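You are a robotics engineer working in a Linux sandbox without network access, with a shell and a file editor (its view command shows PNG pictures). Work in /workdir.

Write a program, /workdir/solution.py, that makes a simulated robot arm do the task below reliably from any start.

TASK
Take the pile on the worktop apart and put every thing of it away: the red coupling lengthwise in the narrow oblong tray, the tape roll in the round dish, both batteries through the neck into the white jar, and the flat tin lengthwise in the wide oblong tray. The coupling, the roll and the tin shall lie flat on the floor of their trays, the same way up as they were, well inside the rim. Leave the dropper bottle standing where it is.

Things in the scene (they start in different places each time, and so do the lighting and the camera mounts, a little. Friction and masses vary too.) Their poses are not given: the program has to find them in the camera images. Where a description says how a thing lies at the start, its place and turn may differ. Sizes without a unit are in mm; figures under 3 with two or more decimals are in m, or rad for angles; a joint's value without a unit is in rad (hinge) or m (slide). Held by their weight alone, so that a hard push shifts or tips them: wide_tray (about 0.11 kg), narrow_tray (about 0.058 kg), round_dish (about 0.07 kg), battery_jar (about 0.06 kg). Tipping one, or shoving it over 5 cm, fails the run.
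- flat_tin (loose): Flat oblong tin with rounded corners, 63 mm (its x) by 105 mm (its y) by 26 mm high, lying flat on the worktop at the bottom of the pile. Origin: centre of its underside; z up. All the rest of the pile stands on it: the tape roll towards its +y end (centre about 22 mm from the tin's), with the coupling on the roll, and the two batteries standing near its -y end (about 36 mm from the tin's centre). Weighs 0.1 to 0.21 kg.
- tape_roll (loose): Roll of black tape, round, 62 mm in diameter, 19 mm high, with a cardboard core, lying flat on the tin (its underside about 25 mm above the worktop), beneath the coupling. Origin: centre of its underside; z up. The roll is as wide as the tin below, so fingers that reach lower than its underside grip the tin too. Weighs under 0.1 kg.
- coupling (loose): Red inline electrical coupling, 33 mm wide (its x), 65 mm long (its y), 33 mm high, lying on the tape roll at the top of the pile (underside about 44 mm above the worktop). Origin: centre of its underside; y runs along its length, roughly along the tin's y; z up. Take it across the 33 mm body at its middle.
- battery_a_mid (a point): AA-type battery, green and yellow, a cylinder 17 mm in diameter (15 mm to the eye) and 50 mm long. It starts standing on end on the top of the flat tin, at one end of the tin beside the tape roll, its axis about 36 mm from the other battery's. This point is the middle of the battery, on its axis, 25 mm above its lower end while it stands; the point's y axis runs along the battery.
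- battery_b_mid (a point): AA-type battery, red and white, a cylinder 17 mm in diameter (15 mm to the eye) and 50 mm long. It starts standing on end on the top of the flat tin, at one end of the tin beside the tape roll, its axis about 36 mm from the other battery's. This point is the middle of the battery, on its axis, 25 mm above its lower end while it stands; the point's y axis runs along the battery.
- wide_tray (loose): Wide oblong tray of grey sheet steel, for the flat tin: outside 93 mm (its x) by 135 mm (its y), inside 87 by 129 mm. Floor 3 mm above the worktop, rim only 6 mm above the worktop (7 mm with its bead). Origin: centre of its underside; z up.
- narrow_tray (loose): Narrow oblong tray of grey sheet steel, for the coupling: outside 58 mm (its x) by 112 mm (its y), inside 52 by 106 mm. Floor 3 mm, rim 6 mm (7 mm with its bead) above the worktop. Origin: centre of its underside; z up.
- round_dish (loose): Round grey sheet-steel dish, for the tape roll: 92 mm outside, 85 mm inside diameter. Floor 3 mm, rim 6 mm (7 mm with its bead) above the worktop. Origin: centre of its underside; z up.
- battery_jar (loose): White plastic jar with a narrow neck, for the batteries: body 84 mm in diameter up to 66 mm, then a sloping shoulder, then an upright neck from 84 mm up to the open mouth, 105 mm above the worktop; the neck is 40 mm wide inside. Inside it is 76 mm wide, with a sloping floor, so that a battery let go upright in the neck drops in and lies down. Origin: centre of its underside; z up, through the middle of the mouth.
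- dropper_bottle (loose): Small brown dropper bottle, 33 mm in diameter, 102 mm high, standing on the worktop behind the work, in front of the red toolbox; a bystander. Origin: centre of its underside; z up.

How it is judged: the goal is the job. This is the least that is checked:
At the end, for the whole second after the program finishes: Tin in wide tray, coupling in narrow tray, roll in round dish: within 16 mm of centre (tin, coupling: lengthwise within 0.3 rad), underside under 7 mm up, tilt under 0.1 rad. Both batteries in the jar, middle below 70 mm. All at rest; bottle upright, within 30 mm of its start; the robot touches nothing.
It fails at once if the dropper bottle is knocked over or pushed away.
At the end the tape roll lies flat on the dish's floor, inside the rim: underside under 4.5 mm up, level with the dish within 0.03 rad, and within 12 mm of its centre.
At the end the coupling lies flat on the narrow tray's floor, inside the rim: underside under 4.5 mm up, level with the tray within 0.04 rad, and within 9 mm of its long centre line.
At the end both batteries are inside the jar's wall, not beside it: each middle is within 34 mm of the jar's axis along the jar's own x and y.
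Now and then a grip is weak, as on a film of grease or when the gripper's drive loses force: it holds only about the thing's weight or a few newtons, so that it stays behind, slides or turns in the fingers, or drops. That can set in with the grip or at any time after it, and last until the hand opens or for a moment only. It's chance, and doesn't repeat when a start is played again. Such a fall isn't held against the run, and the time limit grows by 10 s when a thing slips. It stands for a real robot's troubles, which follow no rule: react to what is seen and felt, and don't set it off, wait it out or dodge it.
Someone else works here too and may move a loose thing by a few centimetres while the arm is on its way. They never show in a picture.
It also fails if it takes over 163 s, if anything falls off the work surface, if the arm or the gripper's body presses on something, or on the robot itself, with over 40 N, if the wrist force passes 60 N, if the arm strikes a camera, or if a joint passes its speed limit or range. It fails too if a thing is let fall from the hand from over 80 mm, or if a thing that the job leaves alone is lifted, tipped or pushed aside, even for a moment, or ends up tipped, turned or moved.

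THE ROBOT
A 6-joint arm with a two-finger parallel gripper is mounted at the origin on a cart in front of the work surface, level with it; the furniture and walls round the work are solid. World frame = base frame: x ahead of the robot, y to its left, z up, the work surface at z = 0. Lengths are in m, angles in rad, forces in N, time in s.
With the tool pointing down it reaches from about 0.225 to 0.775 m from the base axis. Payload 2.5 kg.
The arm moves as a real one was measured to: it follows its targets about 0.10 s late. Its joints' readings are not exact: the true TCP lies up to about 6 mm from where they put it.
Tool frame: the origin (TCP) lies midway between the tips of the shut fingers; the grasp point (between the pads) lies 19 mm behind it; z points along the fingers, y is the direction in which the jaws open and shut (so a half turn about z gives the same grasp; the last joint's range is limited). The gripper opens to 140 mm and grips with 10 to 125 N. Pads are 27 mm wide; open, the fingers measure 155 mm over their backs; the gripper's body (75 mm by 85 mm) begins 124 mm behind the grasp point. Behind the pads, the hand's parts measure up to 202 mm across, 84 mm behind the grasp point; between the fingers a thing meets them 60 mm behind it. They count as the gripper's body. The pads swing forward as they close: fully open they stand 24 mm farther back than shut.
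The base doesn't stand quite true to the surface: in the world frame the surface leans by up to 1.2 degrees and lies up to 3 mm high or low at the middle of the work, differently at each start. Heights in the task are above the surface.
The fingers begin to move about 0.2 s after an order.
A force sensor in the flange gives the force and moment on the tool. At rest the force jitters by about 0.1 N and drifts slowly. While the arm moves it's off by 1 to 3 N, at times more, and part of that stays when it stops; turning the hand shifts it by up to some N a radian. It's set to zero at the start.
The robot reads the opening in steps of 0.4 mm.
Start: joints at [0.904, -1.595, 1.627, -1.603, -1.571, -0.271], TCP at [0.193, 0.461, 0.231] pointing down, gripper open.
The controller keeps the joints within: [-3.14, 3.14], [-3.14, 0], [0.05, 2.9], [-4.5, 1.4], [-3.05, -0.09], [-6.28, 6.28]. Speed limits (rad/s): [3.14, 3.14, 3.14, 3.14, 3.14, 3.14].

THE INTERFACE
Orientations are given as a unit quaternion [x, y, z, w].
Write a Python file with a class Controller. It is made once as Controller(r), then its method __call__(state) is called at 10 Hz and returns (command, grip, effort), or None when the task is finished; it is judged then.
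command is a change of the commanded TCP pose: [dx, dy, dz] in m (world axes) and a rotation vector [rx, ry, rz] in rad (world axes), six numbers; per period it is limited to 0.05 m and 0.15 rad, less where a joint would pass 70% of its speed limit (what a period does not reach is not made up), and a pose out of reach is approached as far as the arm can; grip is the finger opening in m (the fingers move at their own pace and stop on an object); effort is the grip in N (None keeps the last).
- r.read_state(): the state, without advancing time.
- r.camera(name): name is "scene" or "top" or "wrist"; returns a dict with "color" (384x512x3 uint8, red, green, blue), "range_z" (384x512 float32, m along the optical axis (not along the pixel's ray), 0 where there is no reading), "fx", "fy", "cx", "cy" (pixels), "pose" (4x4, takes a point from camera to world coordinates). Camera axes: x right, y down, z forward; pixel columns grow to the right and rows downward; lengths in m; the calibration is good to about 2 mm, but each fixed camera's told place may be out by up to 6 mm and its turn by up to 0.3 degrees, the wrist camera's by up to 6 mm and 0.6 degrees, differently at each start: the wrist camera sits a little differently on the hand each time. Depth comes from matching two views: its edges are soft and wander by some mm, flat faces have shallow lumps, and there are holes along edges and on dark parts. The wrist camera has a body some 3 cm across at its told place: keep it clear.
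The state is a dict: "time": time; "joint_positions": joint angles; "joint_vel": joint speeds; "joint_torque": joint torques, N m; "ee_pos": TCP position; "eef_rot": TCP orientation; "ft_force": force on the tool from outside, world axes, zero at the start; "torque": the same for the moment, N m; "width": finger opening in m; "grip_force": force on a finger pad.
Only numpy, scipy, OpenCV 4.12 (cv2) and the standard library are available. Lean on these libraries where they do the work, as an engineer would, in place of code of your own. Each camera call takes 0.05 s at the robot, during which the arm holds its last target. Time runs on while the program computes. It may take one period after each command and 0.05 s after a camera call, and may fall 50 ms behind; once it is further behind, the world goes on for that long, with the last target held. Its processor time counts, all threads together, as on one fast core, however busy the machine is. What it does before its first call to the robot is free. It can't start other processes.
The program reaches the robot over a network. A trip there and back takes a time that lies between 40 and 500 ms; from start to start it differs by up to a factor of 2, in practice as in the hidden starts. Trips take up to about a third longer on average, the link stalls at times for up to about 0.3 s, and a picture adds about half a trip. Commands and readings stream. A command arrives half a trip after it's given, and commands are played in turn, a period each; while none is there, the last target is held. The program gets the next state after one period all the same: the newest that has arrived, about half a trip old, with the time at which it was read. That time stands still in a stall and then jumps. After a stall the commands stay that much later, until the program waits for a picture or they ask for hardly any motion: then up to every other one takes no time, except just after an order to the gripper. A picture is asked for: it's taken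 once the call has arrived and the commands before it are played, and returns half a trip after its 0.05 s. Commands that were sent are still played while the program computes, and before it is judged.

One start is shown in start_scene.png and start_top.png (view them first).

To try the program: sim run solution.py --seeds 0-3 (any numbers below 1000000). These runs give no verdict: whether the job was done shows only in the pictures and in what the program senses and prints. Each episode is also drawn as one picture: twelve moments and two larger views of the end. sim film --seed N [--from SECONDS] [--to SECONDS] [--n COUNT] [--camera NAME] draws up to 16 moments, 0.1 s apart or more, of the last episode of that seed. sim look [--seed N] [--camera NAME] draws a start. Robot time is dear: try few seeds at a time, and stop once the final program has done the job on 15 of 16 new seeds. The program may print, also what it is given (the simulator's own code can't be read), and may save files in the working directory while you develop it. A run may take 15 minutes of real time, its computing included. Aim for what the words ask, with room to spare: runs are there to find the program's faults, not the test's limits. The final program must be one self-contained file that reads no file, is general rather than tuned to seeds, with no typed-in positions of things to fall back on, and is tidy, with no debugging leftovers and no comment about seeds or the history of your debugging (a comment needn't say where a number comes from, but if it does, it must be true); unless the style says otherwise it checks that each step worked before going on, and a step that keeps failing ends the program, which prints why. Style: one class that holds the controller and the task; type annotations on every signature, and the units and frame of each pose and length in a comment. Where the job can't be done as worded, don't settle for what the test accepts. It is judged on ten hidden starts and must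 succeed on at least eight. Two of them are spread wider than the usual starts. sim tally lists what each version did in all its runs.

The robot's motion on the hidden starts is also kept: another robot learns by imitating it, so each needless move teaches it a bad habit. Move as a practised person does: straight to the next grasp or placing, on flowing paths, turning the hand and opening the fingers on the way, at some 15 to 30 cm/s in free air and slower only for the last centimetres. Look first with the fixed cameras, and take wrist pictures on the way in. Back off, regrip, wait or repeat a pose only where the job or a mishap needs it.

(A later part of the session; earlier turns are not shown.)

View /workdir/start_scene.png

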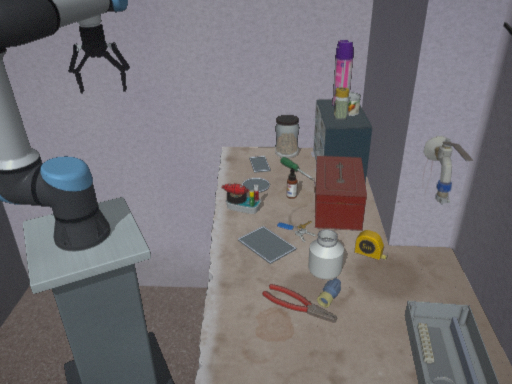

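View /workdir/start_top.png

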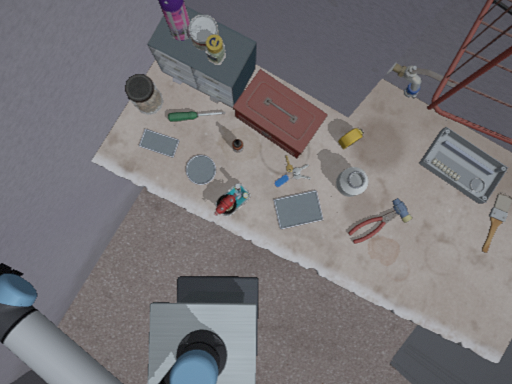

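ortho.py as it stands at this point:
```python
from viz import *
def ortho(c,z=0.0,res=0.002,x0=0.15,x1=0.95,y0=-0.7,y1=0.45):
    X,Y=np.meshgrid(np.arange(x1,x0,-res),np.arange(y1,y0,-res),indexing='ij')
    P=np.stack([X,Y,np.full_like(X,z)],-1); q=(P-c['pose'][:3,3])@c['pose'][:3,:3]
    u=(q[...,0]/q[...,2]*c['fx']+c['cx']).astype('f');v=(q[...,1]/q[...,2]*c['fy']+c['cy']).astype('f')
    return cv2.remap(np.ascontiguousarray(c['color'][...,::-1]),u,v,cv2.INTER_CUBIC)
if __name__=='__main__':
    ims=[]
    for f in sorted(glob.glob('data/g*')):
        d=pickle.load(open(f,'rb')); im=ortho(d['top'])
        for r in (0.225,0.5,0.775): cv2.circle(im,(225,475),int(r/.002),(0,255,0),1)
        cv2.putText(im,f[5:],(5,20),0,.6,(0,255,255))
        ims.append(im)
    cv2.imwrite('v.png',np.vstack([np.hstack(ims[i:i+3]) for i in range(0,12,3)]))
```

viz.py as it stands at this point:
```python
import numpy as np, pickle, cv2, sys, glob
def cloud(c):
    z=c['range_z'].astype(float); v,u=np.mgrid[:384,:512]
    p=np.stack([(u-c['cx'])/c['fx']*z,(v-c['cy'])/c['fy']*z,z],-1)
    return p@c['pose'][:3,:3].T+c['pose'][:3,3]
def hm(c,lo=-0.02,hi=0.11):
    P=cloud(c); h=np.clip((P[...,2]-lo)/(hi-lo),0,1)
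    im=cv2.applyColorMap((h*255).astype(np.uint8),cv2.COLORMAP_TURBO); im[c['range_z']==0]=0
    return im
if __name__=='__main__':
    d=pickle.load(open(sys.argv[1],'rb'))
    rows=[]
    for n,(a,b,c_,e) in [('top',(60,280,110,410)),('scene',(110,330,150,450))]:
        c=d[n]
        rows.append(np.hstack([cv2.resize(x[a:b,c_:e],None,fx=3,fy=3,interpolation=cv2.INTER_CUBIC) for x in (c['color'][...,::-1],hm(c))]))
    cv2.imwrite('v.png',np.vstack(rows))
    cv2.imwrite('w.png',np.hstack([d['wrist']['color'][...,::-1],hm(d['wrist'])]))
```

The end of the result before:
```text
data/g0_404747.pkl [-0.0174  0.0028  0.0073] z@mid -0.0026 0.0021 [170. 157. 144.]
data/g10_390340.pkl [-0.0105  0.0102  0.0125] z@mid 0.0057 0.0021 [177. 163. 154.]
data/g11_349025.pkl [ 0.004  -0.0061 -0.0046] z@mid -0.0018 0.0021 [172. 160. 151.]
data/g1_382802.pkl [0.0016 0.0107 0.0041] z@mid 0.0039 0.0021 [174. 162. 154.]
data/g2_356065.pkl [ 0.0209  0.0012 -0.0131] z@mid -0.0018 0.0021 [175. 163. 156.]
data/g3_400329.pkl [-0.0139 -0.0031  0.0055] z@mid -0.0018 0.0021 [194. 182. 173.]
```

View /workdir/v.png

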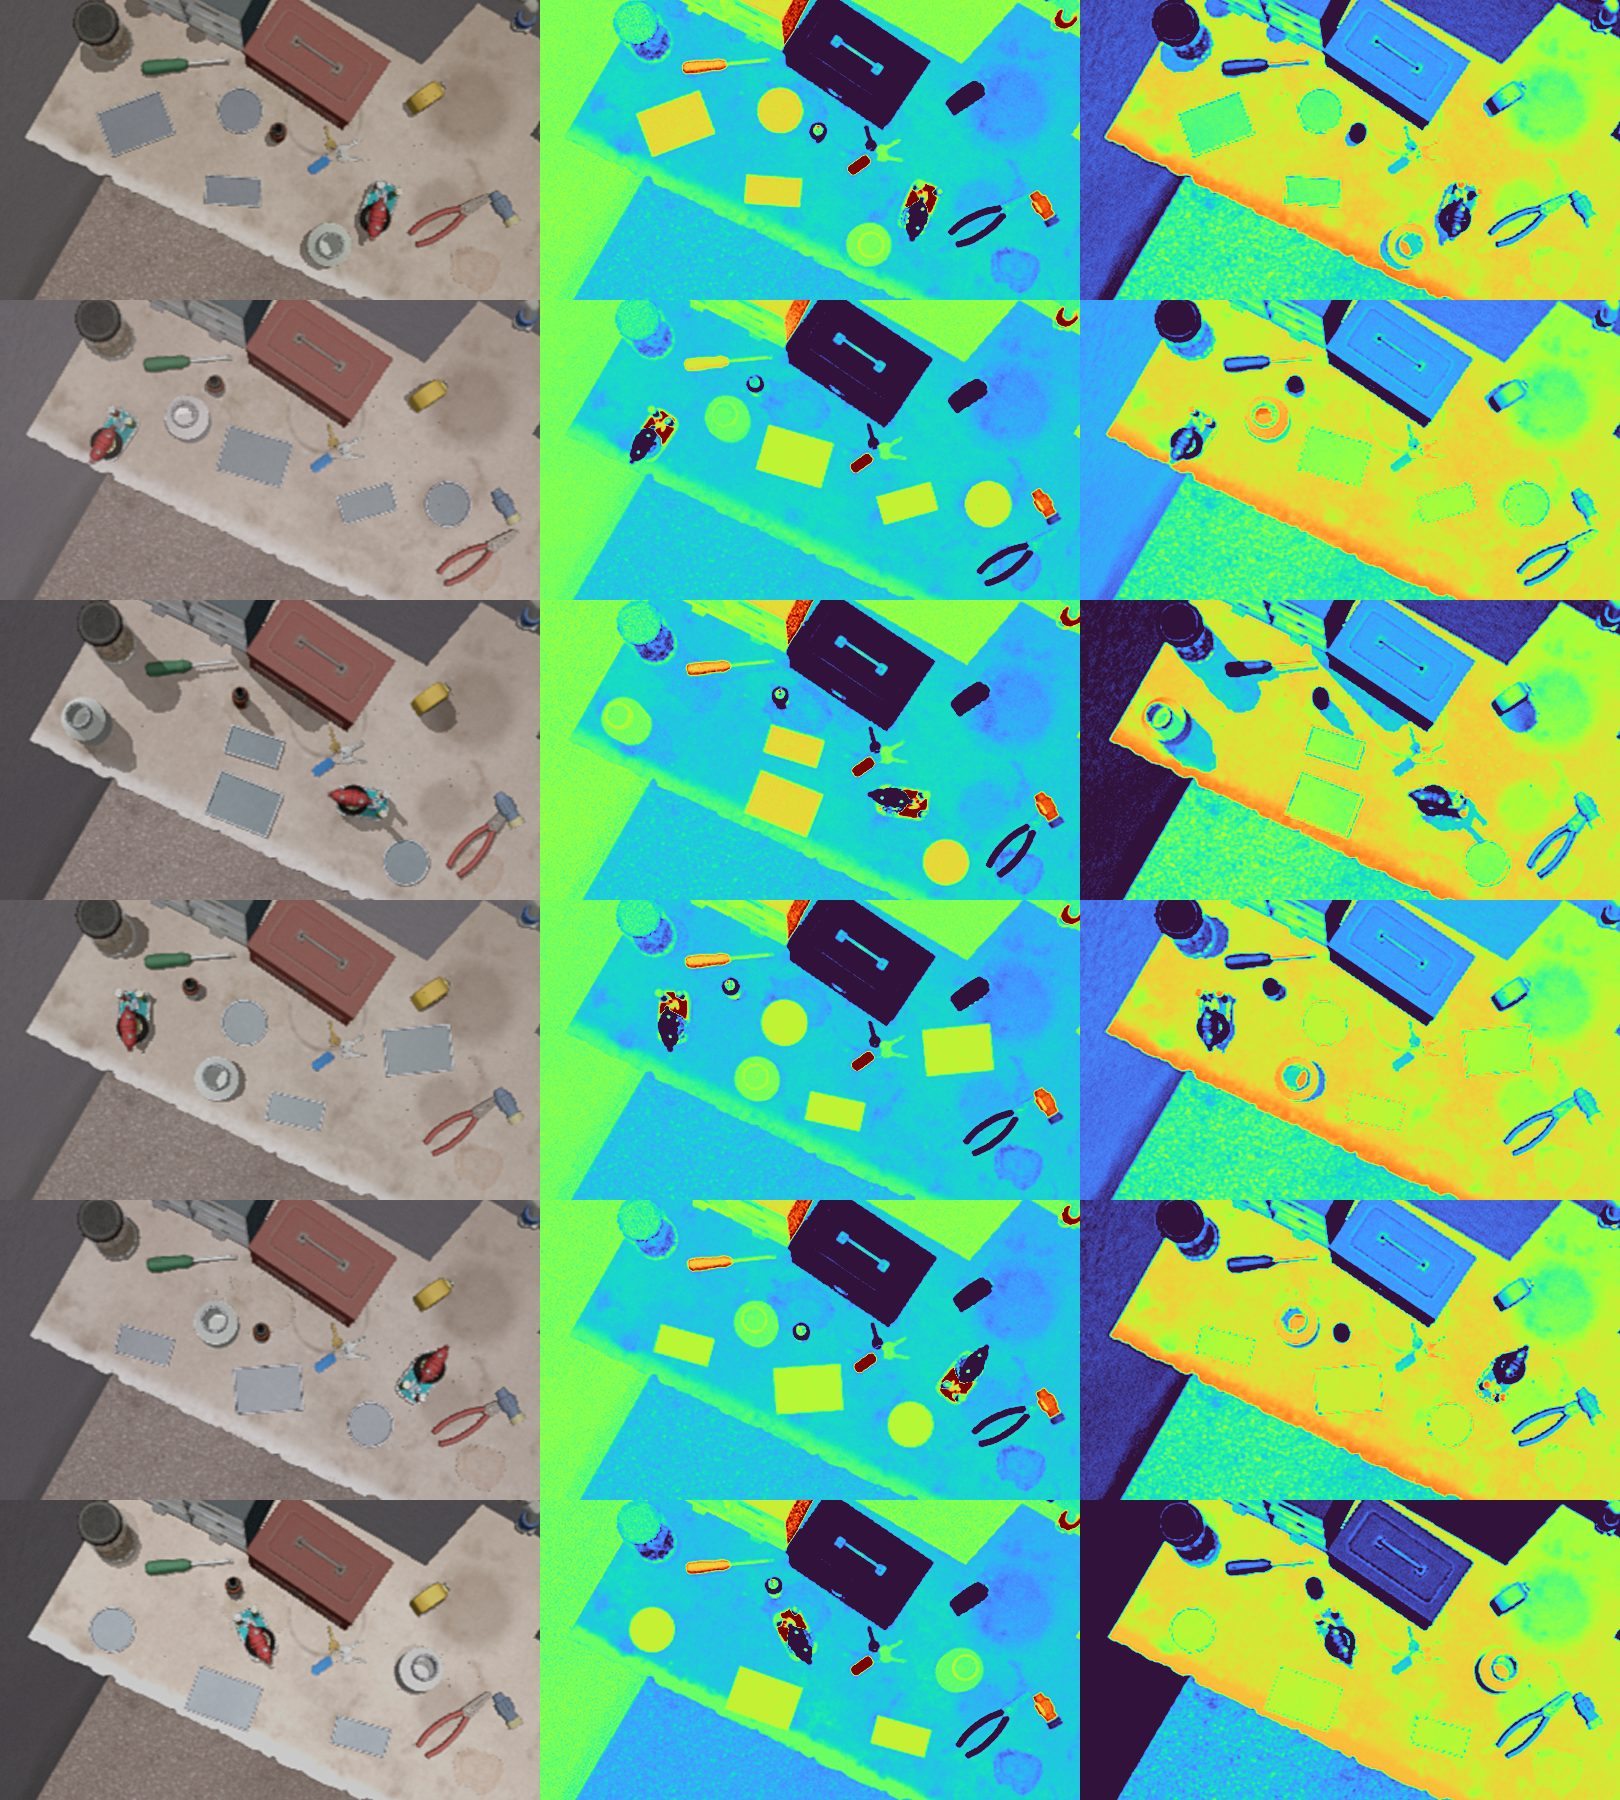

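```bash
cd /workdir; cat > t2.py <<'E'
from ortho import *
d=pickle.load(open(glob.glob('data/g5*')[0],'rb'))
out=[]
for ns in (['top'],['scene','wrist']):
  H=np.full((260,320),-.05)
  for n in ns:
    c=d[n];P=cloud(c)[c['range_z']>0]
    i=((1.1-P[:,0])/.005).astype(int);j=((.8-P[:,1])/.005).astype(int);m=(i>=0)&(i<260)&(j>=0)&(j<320)
    np.maximum.at(H,(i[m],j[m]),P[m,2])
  im=cv2.resize(cv2.applyColorMap(np.clip((H+.05)/.45*255,0,255).astype('u1'),cv2.COLORMAP_TURBO),None,fx=3,fy=3,interpolation=0)
  for r in (.5,.775): cv2.circle(im,(480,660),int(r*600),(255,255,255),1)
  out.append(im)
cv2.imwrite('v.png',np.hstack(out))
E
python3 t2.py
cat > fly.py <<'E'
import numpy as np, pickle, time
from scipy.spatial.transform import Rotation as R
def rot(y): return R.from_euler('z',y)*R.from_euler('x',np.pi)
class Controller:
    def __init__(s,r):
        s.r=r; s.g=None; s.pics=[]; s.log=[]; s.w=.14; s.e=30
    def __call__(s,st):
        s.st=st
        if s.g is None:
            s.p=st['ee_pos'].copy(); s.y=1.175; s.g=s.run()
        try: c=next(s.g)
        except StopIteration:
            pickle.dump((s.pics,s.log),open('data/fly.pkl','wb')); return None
        s.log.append((st,s.p.copy(),s.y,s.w))
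        return c,s.w,s.e
    def go(s,p,y,v=.25,mid=None):
        p0=s.p.copy();y0=s.y;p=np.array(p)
        n=int(max(np.linalg.norm(p-p0)/v*1.5,abs(y-y0)/1.2*1.5,.4)*10)+1
        for i in range(1,n+1):
            t=i/n;t=t*t*(3-2*t);q=p0+(p-p0)*t;yy=y0+(y-y0)*t
            c=np.r_[q-s.p,0,0,yy-s.y];s.p=q;s.y=yy;yield c
            if mid and i==n//2: s.pic(mid)
    def wait(s,n):
        for i in range(n): yield np.zeros(6)
    def pic(s,n,cam='wrist'):
        c=s.r.camera(cam); c['st']=s.r.read_state(); c['name']=n; s.pics.append(c)
    def run(s):
        s.pic('start'); s.pic('top','top')
        yield from s.go([.57,.21,.2],-.5); yield from s.wait(3); s.pic('jar')
        yield from s.go([.566,.042,.14],-.4); s.pic('wide')
        yield from s.go([.55,-.13,.18],-.35); yield from s.wait(3); s.pic('pile_hi')
        yield from s.go([.55,-.13,.18],-1.92,mid='pile_mov'); yield from s.wait(3); s.pic('pile_hi2')
        s.w=.06
        yield from s.go([.55,-.125,.10],-1.92); s.pic('pile_lo0'); yield from s.wait(5); s.pic('pile_lo')
        s.w=.03; yield from s.wait(8); s.pic('w30'); s.w=.0; yield from s.wait(8); s.pic('w0'); s.w=.09; yield from s.wait(10); s.pic('w90')
        yield from s.go([.502,-.438,.12],-1.92,mid='mov2'); s.pic('dish')
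        yield from s.go([.33,-.302,.08],-1.92); s.pic('narrow'); s.pic('top2','top'); s.pic('scene2','scene')
E
sim run fly.py --seeds 2
cat > t3.py <<'E'
from viz import *
pics,log=pickle.load(open('data/fly.pkl','rb'))
ims=[]
for c in pics:
    if c['name'] in('jar','pile_hi','pile_mov','pile_lo','w30','dish','narrow','top2'):
        ims.append(np.hstack([c['color'][...,::-1],hm(c,-.01,.11)]))
cv2.imwrite('w.png',np.vstack([np.hstack(ims[i:i+2]) for i in range(0,8,2)]))
np.set_printoptions(precision=1,suppress=True,linewidth=200)
for st,p,y,w in log: print('%.2f'%st['time'],p*1000,(p-st['ee_pos'])*1000,w,st['width'],st['ft_force'],'%.1f'%st['grip_force'])
E
python3 t3.py
```

View /workdir/v.png

View /workdir/w.png

```text
seed 2: ran (18.93 s)
  peaks (forces smoothed over 0.04 s; joint_speed as a share of its limit): {'wrist_N': 2.56, 'joint_speed': 0.37}; upsets: ['wide_tray was moved 19 mm at 4.3 s']
seed 2 drawn, picture: /workdir/pics/film_13_2.png
1 run
0.00 [194.2 460.4 231.1] [ 1.4 -0.9 -0.1] 0.14 0.13986 [0. 0. 0.] 0.0
0.44 [198.3 457.7 230.7] [ 5.4 -3.6 -0.5] 0.14 0.13986 [-0.  -0.  -0.1] 0.0
0.54 [204.8 453.3 230.2] [11.2 -7.5 -0.9] 0.14 0.13986 [-0.3  0.   0.2] 0.0
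0.64 [213.7 447.4 229.5] [ 17.2 -11.4  -1.4] 0.14 0.13986 [-0.8  0.9 -0. ] 0.0
0.74 [224.6 440.2 228.6] [ 22.7 -15.1  -1.9] 0.14 0.13986 [-0.9  0.3 -0.2] 0.0
0.84 [237.3 431.7 227.5] [ 27.6 -18.5  -2.3] 0.14 0.13986 [-0.6  0.3  0.1] 0.0
0.94 [251.7 422.1 226.3] [ 32.1 -21.5  -2.7] 0.14 0.13986 [-1.4  0.1  0.4] 0.0
1.04 [267.5 411.5 225. ] [ 36.1 -24.2  -3. ] 0.14 0.13986 [-1.2 -0.2  0.5] 0.0
1.14 [284.6 400.1 223.6] [ 39.6 -26.5  -3.3] 0.14 0.13986 [-1.3 -0.7  0.9] 0.0
1.24 [302.7 388.1 222.1] [ 42.5 -28.5  -3.5] 0.14 0.13986 [-0.8  0.   0. ] 0.0
1.34 [321.7 375.5 220.5] [ 45.  -30.2  -3.8] 0.14 0.13986 [-0.9 -1.1 -1.2] 0.0
1.44 [341.2 362.4 218.9] [ 46.9 -31.5  -3.9] 0.14 0.13986 [-1.2 -0.2 -1. ] 0.0
1.54 [361.2 349.1 217.3] [ 48.3 -32.5  -4. ] 0.14 0.13986 [-1.4 -0.  -1.3] 0.0
1.64 [381.4 335.7 215.6] [ 49.3 -33.1  -4.1] 0.14 0.13986 [-0.6 -1.  -0.4] 0.0
1.74 [401.6 322.2 213.9] [ 49.7 -33.4  -4.2] 0.14 0.13986 [-1.8 -1.7 -0.2] 0.0
1.84 [421.5 308.9 212.3] [ 49.6 -33.3  -4.1] 0.14 0.13986 [-0.4 -0.9 -0.5] 0.0
1.93 [441.1 295.9 210.7] [ 50.7 -34.1  -4.3] 0.14 0.13986 [-2.1 -1.8 -0.2] 0.0
2.03 [460.  283.3 209.1] [ 50.9 -34.2  -4.3] 0.14 0.13986 [-2.2 -0.3 -0.2] 0.0
2.14 [478.1 271.2 207.6] [ 47.9 -32.2  -4. ] 0.14 0.13986 [-2.2 -1.2  0.2] 0.0
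2.24 [495.2 259.8 206.2] [ 45.7 -30.7  -3.8] 0.14 0.13986 [-2.9 -0.7  0.2] 0.0
2.34 [511.1 249.3 204.9] [ 43.  -28.9  -3.6] 0.14 0.13986 [-2.3 -1.  -0.1] 0.0
2.44 [525.5 239.7 203.7] [ 39.8 -26.7  -3.3] 0.14 0.13986 [-3.4 -1.3 -0.1] 0.0
2.54 [538.2 231.2 202.6] [ 36.  -24.2  -3. ] 0.14 0.13986 [-2.5 -1.2  0.4] 0.0
2.64 [549.1 223.9 201.7] [ 31.7 -21.3  -2.7] 0.14 0.13986 [-2.9 -1.4 -0.5] 0.0
2.74 [557.9 218.  201. ] [ 26.9 -18.   -2.2] 0.14 0.13986 [-2.4 -0.2 -0.9] 0.0
2.84 [564.5 213.7 200.5] [ 21.6 -14.4  -1.8] 0.14 0.13986 [-2.9 -1.1 -1. ] 0.0
2.93 [568.6 210.9 200.1] [ 16.5 -11.   -1.3] 0.14 0.13986 [-3.3 -0.2 -0.4] 0.0
3.04 [570. 210. 200.] [ 9.3 -6.2 -0.7] 0.14 0.13986 [-2.6 -1.4  0.4] 0.0
3.14 [570. 210. 200.] [ 3.9 -2.5 -0.3] 0.14 0.13986 [-2.9 -1.3  0.1] 0.0
3.24 [570. 210. 200.] [ 0.9 -0.6 -0. ] 0.14 0.13986 [-2.9 -1.3 -0.1] 0.0
3.34 [570. 210. 200.] [ 0.1 -0.   0.1] 0.14 0.13986 [-2.8 -1.1  0.3] 0.0
3.44 [569.9 206.1 198.6] [-0.1 -3.9 -1.4] 0.14 0.13986 [-2.9 -0.8  0.3] 0.0
3.69 [569.7 195.4 194.8] [ -0.4 -14.5  -5.2] 0.14 0.13986 [-3.  -0.3  0.5] 0.0
3.79 [569.3 179.3 189. ] [ -0.7 -28.1 -10. ] 0.14 0.13986 [-3.3  0.4  0.5] 0.0
3.89 [568.8 159.5 182. ] [ -1.  -40.5 -14.5] 0.14 0.13986 [-2.9  0.8  0.7] 0.0
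3.98 [568.3 137.4 174.1] [ -1.3 -50.5 -18.1] 0.14 0.13986 [-2.1  0.9  0.1] 0.0
4.09 [567.7 114.6 165.9] [ -1.5 -54.1 -19.3] 0.14 0.13986 [-2.3 -0.7 -0.1] 0.0
4.19 [567.2  92.5 158. ] [ -1.5 -55.2 -19.8] 0.14 0.13986 [-3.2  0.3  0.7] 0.0
4.29 [566.7  72.7 151. ] [ -1.5 -52.7 -18.8] 0.14 0.13986 [-2.6 -0.1 -0.3] 0.0
4.39 [566.3  56.6 145.2] [ -1.3 -46.5 -16.6] 0.14 0.13986 [-3.8 -2.2 -0.5] 0.0
4.49 [566.1  45.9 141.4] [ -1.1 -37.7 -13.5] 0.14 0.13986 [-3.9  0.2  0.7] 0.0
4.59 [566.  42. 140.] [ -0.7 -23.8  -8.5] 0.14 0.13986 [-2.7 -1.2 -0.1] 0.0
4.69 [565.6  38.  140.9] [ -0.7 -14.2  -2.7] 0.14 0.13986 [-2.7 -1.8  0.8] 0.0
5.03 [564.6  27.  143.5] [ -1.4 -14.9   3.5] 0.14 0.13986 [-2.4 -0.3 -0.1] 0.0
5.12 [563.1  10.6 147.3] [ -2.6 -28.6   6.7] 0.14 0.13986 [-2.5  0.  -0.6] 0.0
5.22 [561.2  -9.7 152. ] [ -3.8 -40.6   9.4] 0.14 0.13986 [-2.5  0.4 -0.9] 0.0
5.32 [559.1 -32.3 157.3] [ -4.8 -50.6  11.8] 0.14 0.13986 [-2.4 -1.8 -0.8] 0.0
5.42 [556.9 -55.7 162.7] [ -5.4 -56.7  13.2] 0.14 0.13986 [-2.9  0.9 -0.4] 0.0
5.53 [554.8 -78.3 168. ] [ -5.6 -58.4  13.6] 0.14 0.13986 [-4.2 -0.3 -0.3] 0.0
5.62 [552.9 -98.6 172.7] [ -5.4 -55.9  13. ] 0.14 0.13986 [-2.9 -0.4  0.2] 0.0
5.72 [ 551.4 -115.   176.5] [ -4.8 -49.3  11.5] 0.14 0.13986 [-2.  -1.2  0.6] 0.0
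5.83 [ 550.4 -126.   179.1] [ -3.8 -38.8   9. ] 0.14 0.13986 [-2.6 -1.  -0. ] 0.0
5.92 [ 550. -130.  180.] [ -2.4 -24.4   5.7] 0.14 0.13986 [-3.4 -2.4  0.4] 0.0
6.03 [ 550. -130.  180.] [ -1.1 -10.5   2.4] 0.14 0.13986 [-2.7 -1.2  0.5] 0.0
6.12 [ 550. -130.  180.] [-0.3 -2.6  0.6] 0.14 0.13986 [-2.6 -1.5  0.2] 0.0
6.22 [ 550. -130.  180.] [-0.  -0.2  0.1] 0.14 0.13986 [-2.5 -0.9  0.1] 0.0
6.33 [ 550. -130.  180.] [-0.  0.  0.] 0.14 0.13986 [-2.2 -1.  -0.2] 0.0
6.57 [ 550. -130.  180.] [-0. -0. -0.] 0.14 0.13986 [-2.4 -0.8 -0.3] 0.0
6.67 [ 550. -130.  180.] [-0. -0. -0.] 0.14 0.13986 [-2.7 -1.  -0.4] 0.0
6.77 [ 550. -130.  180.] [0. 0. 0.] 0.14 0.13986 [-1.8 -0.5 -0.4] 0.0
6.86 [ 550. -130.  180.] [-0. -0. -0.] 0.14 0.13986 [-2.4 -0.4  0.2] 0.0
6.96 [ 550. -130.  180.] [-0.  0. -0.] 0.14 0.13986 [-2.7 -0.3  0.1] 0.0
7.07 [ 550. -130.  180.] [-0. -0. -0.] 0.14 0.13986 [-3.2 -0.4 -0.3] 0.0
7.17 [ 550. -130.  180.] [-0.  0. -0.] 0.14 0.13986 [-2.7 -0.3  0. ] 0.0
7.27 [ 550. -130.  180.] [-0. -0. -0.] 0.14 0.13986 [-3.3 -0.7  0.8] 0.0
7.37 [ 550. -130.  180.] [-0. -0. -0.] 0.14 0.13986 [-3.8  0.3 -0. ] 0.0
7.47 [ 550. -130.  180.] [-0. -0. -0.] 0.14 0.13986 [-3.4 -0.  -0.2] 0.0
7.70 [ 550. -130.  180.] [-0.  0. -0.] 0.14 0.13986 [-3.6  0.7 -0.6] 0.0
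7.80 [ 550. -130.  180.] [-0. -0. -0.] 0.14 0.13986 [-4.2  0.6  0.1] 0.0
7.90 [ 550. -130.  180.] [-0. -0. -0.] 0.14 0.13986 [-4.9  0.1 -0.2] 0.0
8.00 [ 550. -130.  180.] [-0. -0.  0.] 0.14 0.13986 [-3.8  1.1  0.4] 0.0
8.10 [ 550. -130.  180.] [-0.  0.  0.] 0.14 0.13986 [-3.3  0.9  1. ] 0.0
8.20 [ 550. -130.  180.] [-0. -0. -0.] 0.14 0.13986 [-3.6  1.3  0.1] 0.0
8.30 [ 550. -130.  180.] [-0.  0. -0.] 0.14 0.13986 [-3.9  2.2 -0.2] 0.0
8.40 [ 550. -130.  180.] [-0. -0. -0.] 0.14 0.13986 [-3.3  1.9 -0.2] 0.0
8.50 [ 550. -130.  180.] [-0.  0.  0.] 0.14 0.13986 [-3.5  1.3 -0.5] 0.0
8.60 [ 550. -130.  180.] [ 0. -0.  0.] 0.14 0.13986 [-3.4  1.8 -0.6] 0.0
8.70 [ 550. -130.  180.] [-0. -0. -0.] 0.14 0.13986 [-3.6  1.9 -0.2] 0.0
8.80 [ 550. -130.  180.] [-0. -0. -0.] 0.14 0.13986 [-3.6  1.8 -0.3] 0.0
8.90 [ 550.  -129.5  171.7] [-0.   0.5 -8.3] 0.06 0.13986 [-3.4  2.  -0.5] 0.0
9.14 [ 550.  -128.2  151.8] [ -0.1   1.8 -28.1] 0.06 0.13986 [-3.4  1.6  0.4] 0.0
9.23 [ 550.  -126.8  128.2] [ -0.2   3.1 -47.7] 0.06 0.13986 [-3.5  2.1  1. ] 0.0
9.34 [ 550.  -125.5  108.3] [ -0.5   3.5 -52.5] 0.06 0.1323 [-3.2  2.1  1.7] 0.0
9.44 [ 550. -125.  100.] [ -0.3   2.6 -39.4] 0.06 0.107352 [-2.6  1.7 -0.7] 0.0
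9.54 [ 550. -125.  100.] [ -0.2   1.3 -19.3] 0.06 0.082404 [-3.   1.2 -1.3] 0.0
9.85 [ 550. -125.  100.] [ 0. -0.  0.] 0.06 0.060102 [-3.9  1.6  0.4] 0.0
9.96 [ 550. -125.  100.] [ 0. -0.  0.] 0.06 0.060102 [-3.9  1.6  0.1] 0.0
10.06 [ 550. -125.  100.] [-0.  0. -0.] 0.06 0.060102 [-3.8  1.6  0.3] 0.0
10.15 [ 550. -125.  100.] [-0.  0. -0.] 0.06 0.060102 [-3.8  1.6  0.2] 0.0
10.26 [ 550. -125.  100.] [-0. -0. -0.] 0.03 0.060102 [-3.9  1.6  0.2] 0.0
10.49 [ 550. -125.  100.] [-0. -0. -0.] 0.03 0.060102 [-4.   1.5  0.1] 0.0
10.59 [ 550. -125.  100.] [-0.  0.  0.] 0.03 0.060102 [-3.9  1.6  0.4] 0.0
10.69 [ 550. -125.  100.] [-0. -0. -0.] 0.03 0.049896 [-3.7  1.6  0.4] 0.0
10.79 [ 550. -125.  100.] [-0.  0.  0.] 0.03 0.030240000000000003 [-3.9  1.7  0.3] 0.0
10.89 [ 550. -125.  100.] [-0.  0. -0.] 0.03 0.029862000000000003 [-3.7  1.6  0.4] 0.0
10.99 [ 550. -125.  100.] [ 0. -0.  0.] 0.03 0.029862000000000003 [-3.5  1.6  0.2] 0.0
11.09 [ 550. -125.  100.] [-0. -0.  0.] 0.03 0.029862000000000003 [-3.9  1.7  0.2] 0.0
11.19 [ 550. -125.  100.] [-0. -0. -0.] 0.0 0.029862000000000003 [-3.7  1.5  0.3] 0.0
11.43 [ 550. -125.  100.] [-0.  0.  0.] 0.0 0.029862000000000003 [-3.9  1.9  0.3] 0.0
11.53 [ 550. -125.  100.] [-0. -0. -0.] 0.0 0.029862000000000003 [-3.8  1.6  0.2] 0.0
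11.63 [ 550. -125.  100.] [-0. -0. -0.] 0.0 0.020034 [-3.9  1.6  0.2] 0.0
11.73 [ 550. -125.  100.] [-0.  0.  0.] 0.0 0.000378 [-3.8  1.5  0.2] 0.0
11.83 [ 550. -125.  100.] [-0. -0. -0.] 0.0 0.0 [-3.7  1.5  0.3] 0.0
11.93 [ 550. -125.  100.] [-0. -0. -0.] 0.0 0.0 [-3.6  1.7  0.2] 0.0
12.03 [ 550. -125.  100.] [-0.  0. -0.] 0.0 0.0 [-3.6  1.5  0.3] 0.0
12.13 [ 550. -125.  100.] [-0.  0. -0.] 0.09 0.0 [-3.8  1.7  0.2] 0.0
12.38 [ 550. -125.  100.] [-0. -0.  0.] 0.09 0.0 [-3.8  1.5  0.2] 0.0
12.48 [ 550. -125.  100.] [-0. -0. -0.] 0.09 0.0 [-3.7  1.6  0.2] 0.0
12.58 [ 550. -125.  100.] [-0. -0. -0.] 0.09 0.007938 [-3.8  1.5  0.2] 0.0
12.68 [ 550. -125.  100.] [-0. -0. -0.] 0.09 0.032886000000000006 [-3.9  1.6  0.3] 0.0
12.78 [ 550. -125.  100.] [-0. -0. -0.] 0.09 0.057834 [-3.8  1.5  0.3] 0.0
12.88 [ 550. -125.  100.] [-0. -0. -0.] 0.09 0.08278200000000001 [-3.8  1.6  0.4] 0.0
12.98 [ 550. -125.  100.] [-0. -0. -0.] 0.09 0.089964 [-3.8  1.5  0. ] 0.0
13.08 [ 550. -125.  100.] [-0.  0. -0.] 0.09 0.089964 [-3.7  1.5  0.1] 0.0
13.18 [ 550. -125.  100.] [-0.  0. -0.] 0.09 0.089964 [-3.8  1.6  0.1] 0.0
13.28 [ 549.7 -127.3  100.1] [-0.4 -2.3  0.1] 0.09 0.089964 [-3.6  1.4  0.2] 0.0
13.53 [ 548.7 -133.8  100.6] [-1.3 -8.6  0.5] 0.09 0.089964 [-3.6  1.8  0.3] 0.0
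13.62 [ 547.1 -144.   101.2] [ -2.7 -17.5   1.1] 0.09 0.089964 [-3.4  2.2  0.2] 0.0
13.72 [ 545.  -157.6  102.1] [ -4.2 -27.1   1.7] 0.09 0.089964 [-3.8  2.2 -0.2] 0.0
13.82 [ 542.5 -173.9  103.1] [ -5.3 -34.5   2.2] 0.09 0.089964 [-3.5  1.8 -0.4] 0.0
13.93 [ 539.6 -192.6  104.3] [ -6.4 -41.3   2.6] 0.09 0.089964 [-3.4  3.1  0.3] 0.0
14.03 [ 536.5 -213.2  105.6] [ -7.3 -46.9   3. ] 0.09 0.089964 [-4.   2.3 -0. ] 0.0
14.12 [ 533.1 -235.2  107. ] [ -8.  -51.3   3.2] 0.09 0.089964 [-3.   2.6 -0.1] 0.0
14.22 [ 529.6 -258.1  108.5] [ -8.6 -54.6   3.4] 0.09 0.089964 [-4.3  2.2 -0.3] 0.0
14.32 [ 526.  -281.5  110. ] [ -8.9 -56.7   3.6] 0.09 0.089964 [-2.9  2.7 -0.9] 0.0
14.43 [ 522.4 -304.9  111.5] [ -9.1 -57.6   3.7] 0.09 0.089964 [-3.2  1.5 -0. ] 0.0
14.66 [ 518.9 -327.8  113. ] [ -7.  -46.1   3.1] 0.09 0.089964 [-2.9  5.7  0.1] 0.0
14.76 [ 515.5 -349.8  114.4] [ -8.4 -53.2   3.3] 0.09 0.089964 [-4.   3.2  0.4] 0.0
14.86 [ 512.4 -370.4  115.7] [ -8.2 -51.6   3.2] 0.09 0.089964 [-3.7  2.4 -0.1] 0.0
14.96 [ 509.5 -389.1  116.9] [ -7.6 -47.9   3. ] 0.09 0.089964 [-5.   1.   0.3] 0.0
15.06 [ 507.  -405.4  117.9] [ -6.8 -43.2   2.7] 0.09 0.089964 [-4.1  1.3  0.4] 0.0
15.16 [ 504.9 -419.   118.8] [ -5.9 -37.5   2.4] 0.09 0.089964 [-4.1  1.9 -0.2] 0.0
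15.26 [ 503.3 -429.2  119.4] [ -4.9 -31.5   2. ] 0.09 0.089964 [-4.9  2.3 -0.4] 0.0
15.36 [ 502.3 -435.7  119.9] [ -3.6 -23.3   1.5] 0.09 0.089964 [-4.3  2.5  0.6] 0.0
15.46 [ 502. -438.  120.] [ -2.1 -13.8   0.9] 0.09 0.089964 [-4.2  1.5  0.3] 0.0
15.55 [ 499.5 -436.   119.4] [-3.4 -4.1 -0.2] 0.09 0.089964 [-3.8  1.7  0.2] 0.0
15.79 [ 492.5 -430.5  117.8] [-9.5  7.5 -2.2] 0.09 0.089964 [-3.5  1.7  0.1] 0.0
15.89 [ 481.7 -421.9  115.3] [-18.8  14.9  -4.3] 0.09 0.089964 [-2.6  1.5  0.4] 0.0
15.99 [ 467.9 -411.   112.1] [-27.6  21.9  -6.3] 0.09 0.089964 [-2.9  0.3  0.4] 0.0
16.09 [ 451.9 -398.3  108.3] [-34.7  27.5  -8. ] 0.09 0.089964 [-3.   2.   0.5] 0.0
16.19 [ 434.3 -384.5  104.3] [-39.9  31.7  -9.3] 0.09 0.089964 [-2.7  1.1 -0.1] 0.0
16.29 [ 416. -370.  100.] [-43.3  34.4 -10.1] 0.09 0.089964 [-2.5  1.5  0.1] 0.0
16.39 [ 397.7 -355.5   95.7] [-44.8  35.6 -10.6] 0.09 0.089964 [-2.8  0.5  0.1] 0.0
16.49 [ 380.1 -341.7   91.7] [-44.4  35.3 -10.5] 0.09 0.089964 [-3.1  0.2 -0.4] 0.0
16.59 [ 364.1 -329.    87.9] [-42.2  33.6 -10.1] 0.09 0.089964 [-2.9  0.6  0.3] 0.0
16.69 [ 350.3 -318.1   84.7] [-38.1  30.3  -9.1] 0.09 0.089964 [-4.4  1.7 -0.6] 0.0
16.79 [ 339.5 -309.5   82.2] [-32.2  25.6  -7.7] 0.09 0.089964 [-4.   1.1 -0.3] 0.0
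16.79 [ 332.5 -304.    80.6] [-39.2  31.2  -9.3] 0.09 0.089964 [-4.   1.1 -0.3] 0.0
16.99 [ 330. -302.   80.] [-21.1  16.6  -5. ] 0.09 0.089964 [-3.6  1.7 -0.6] 0.0
```

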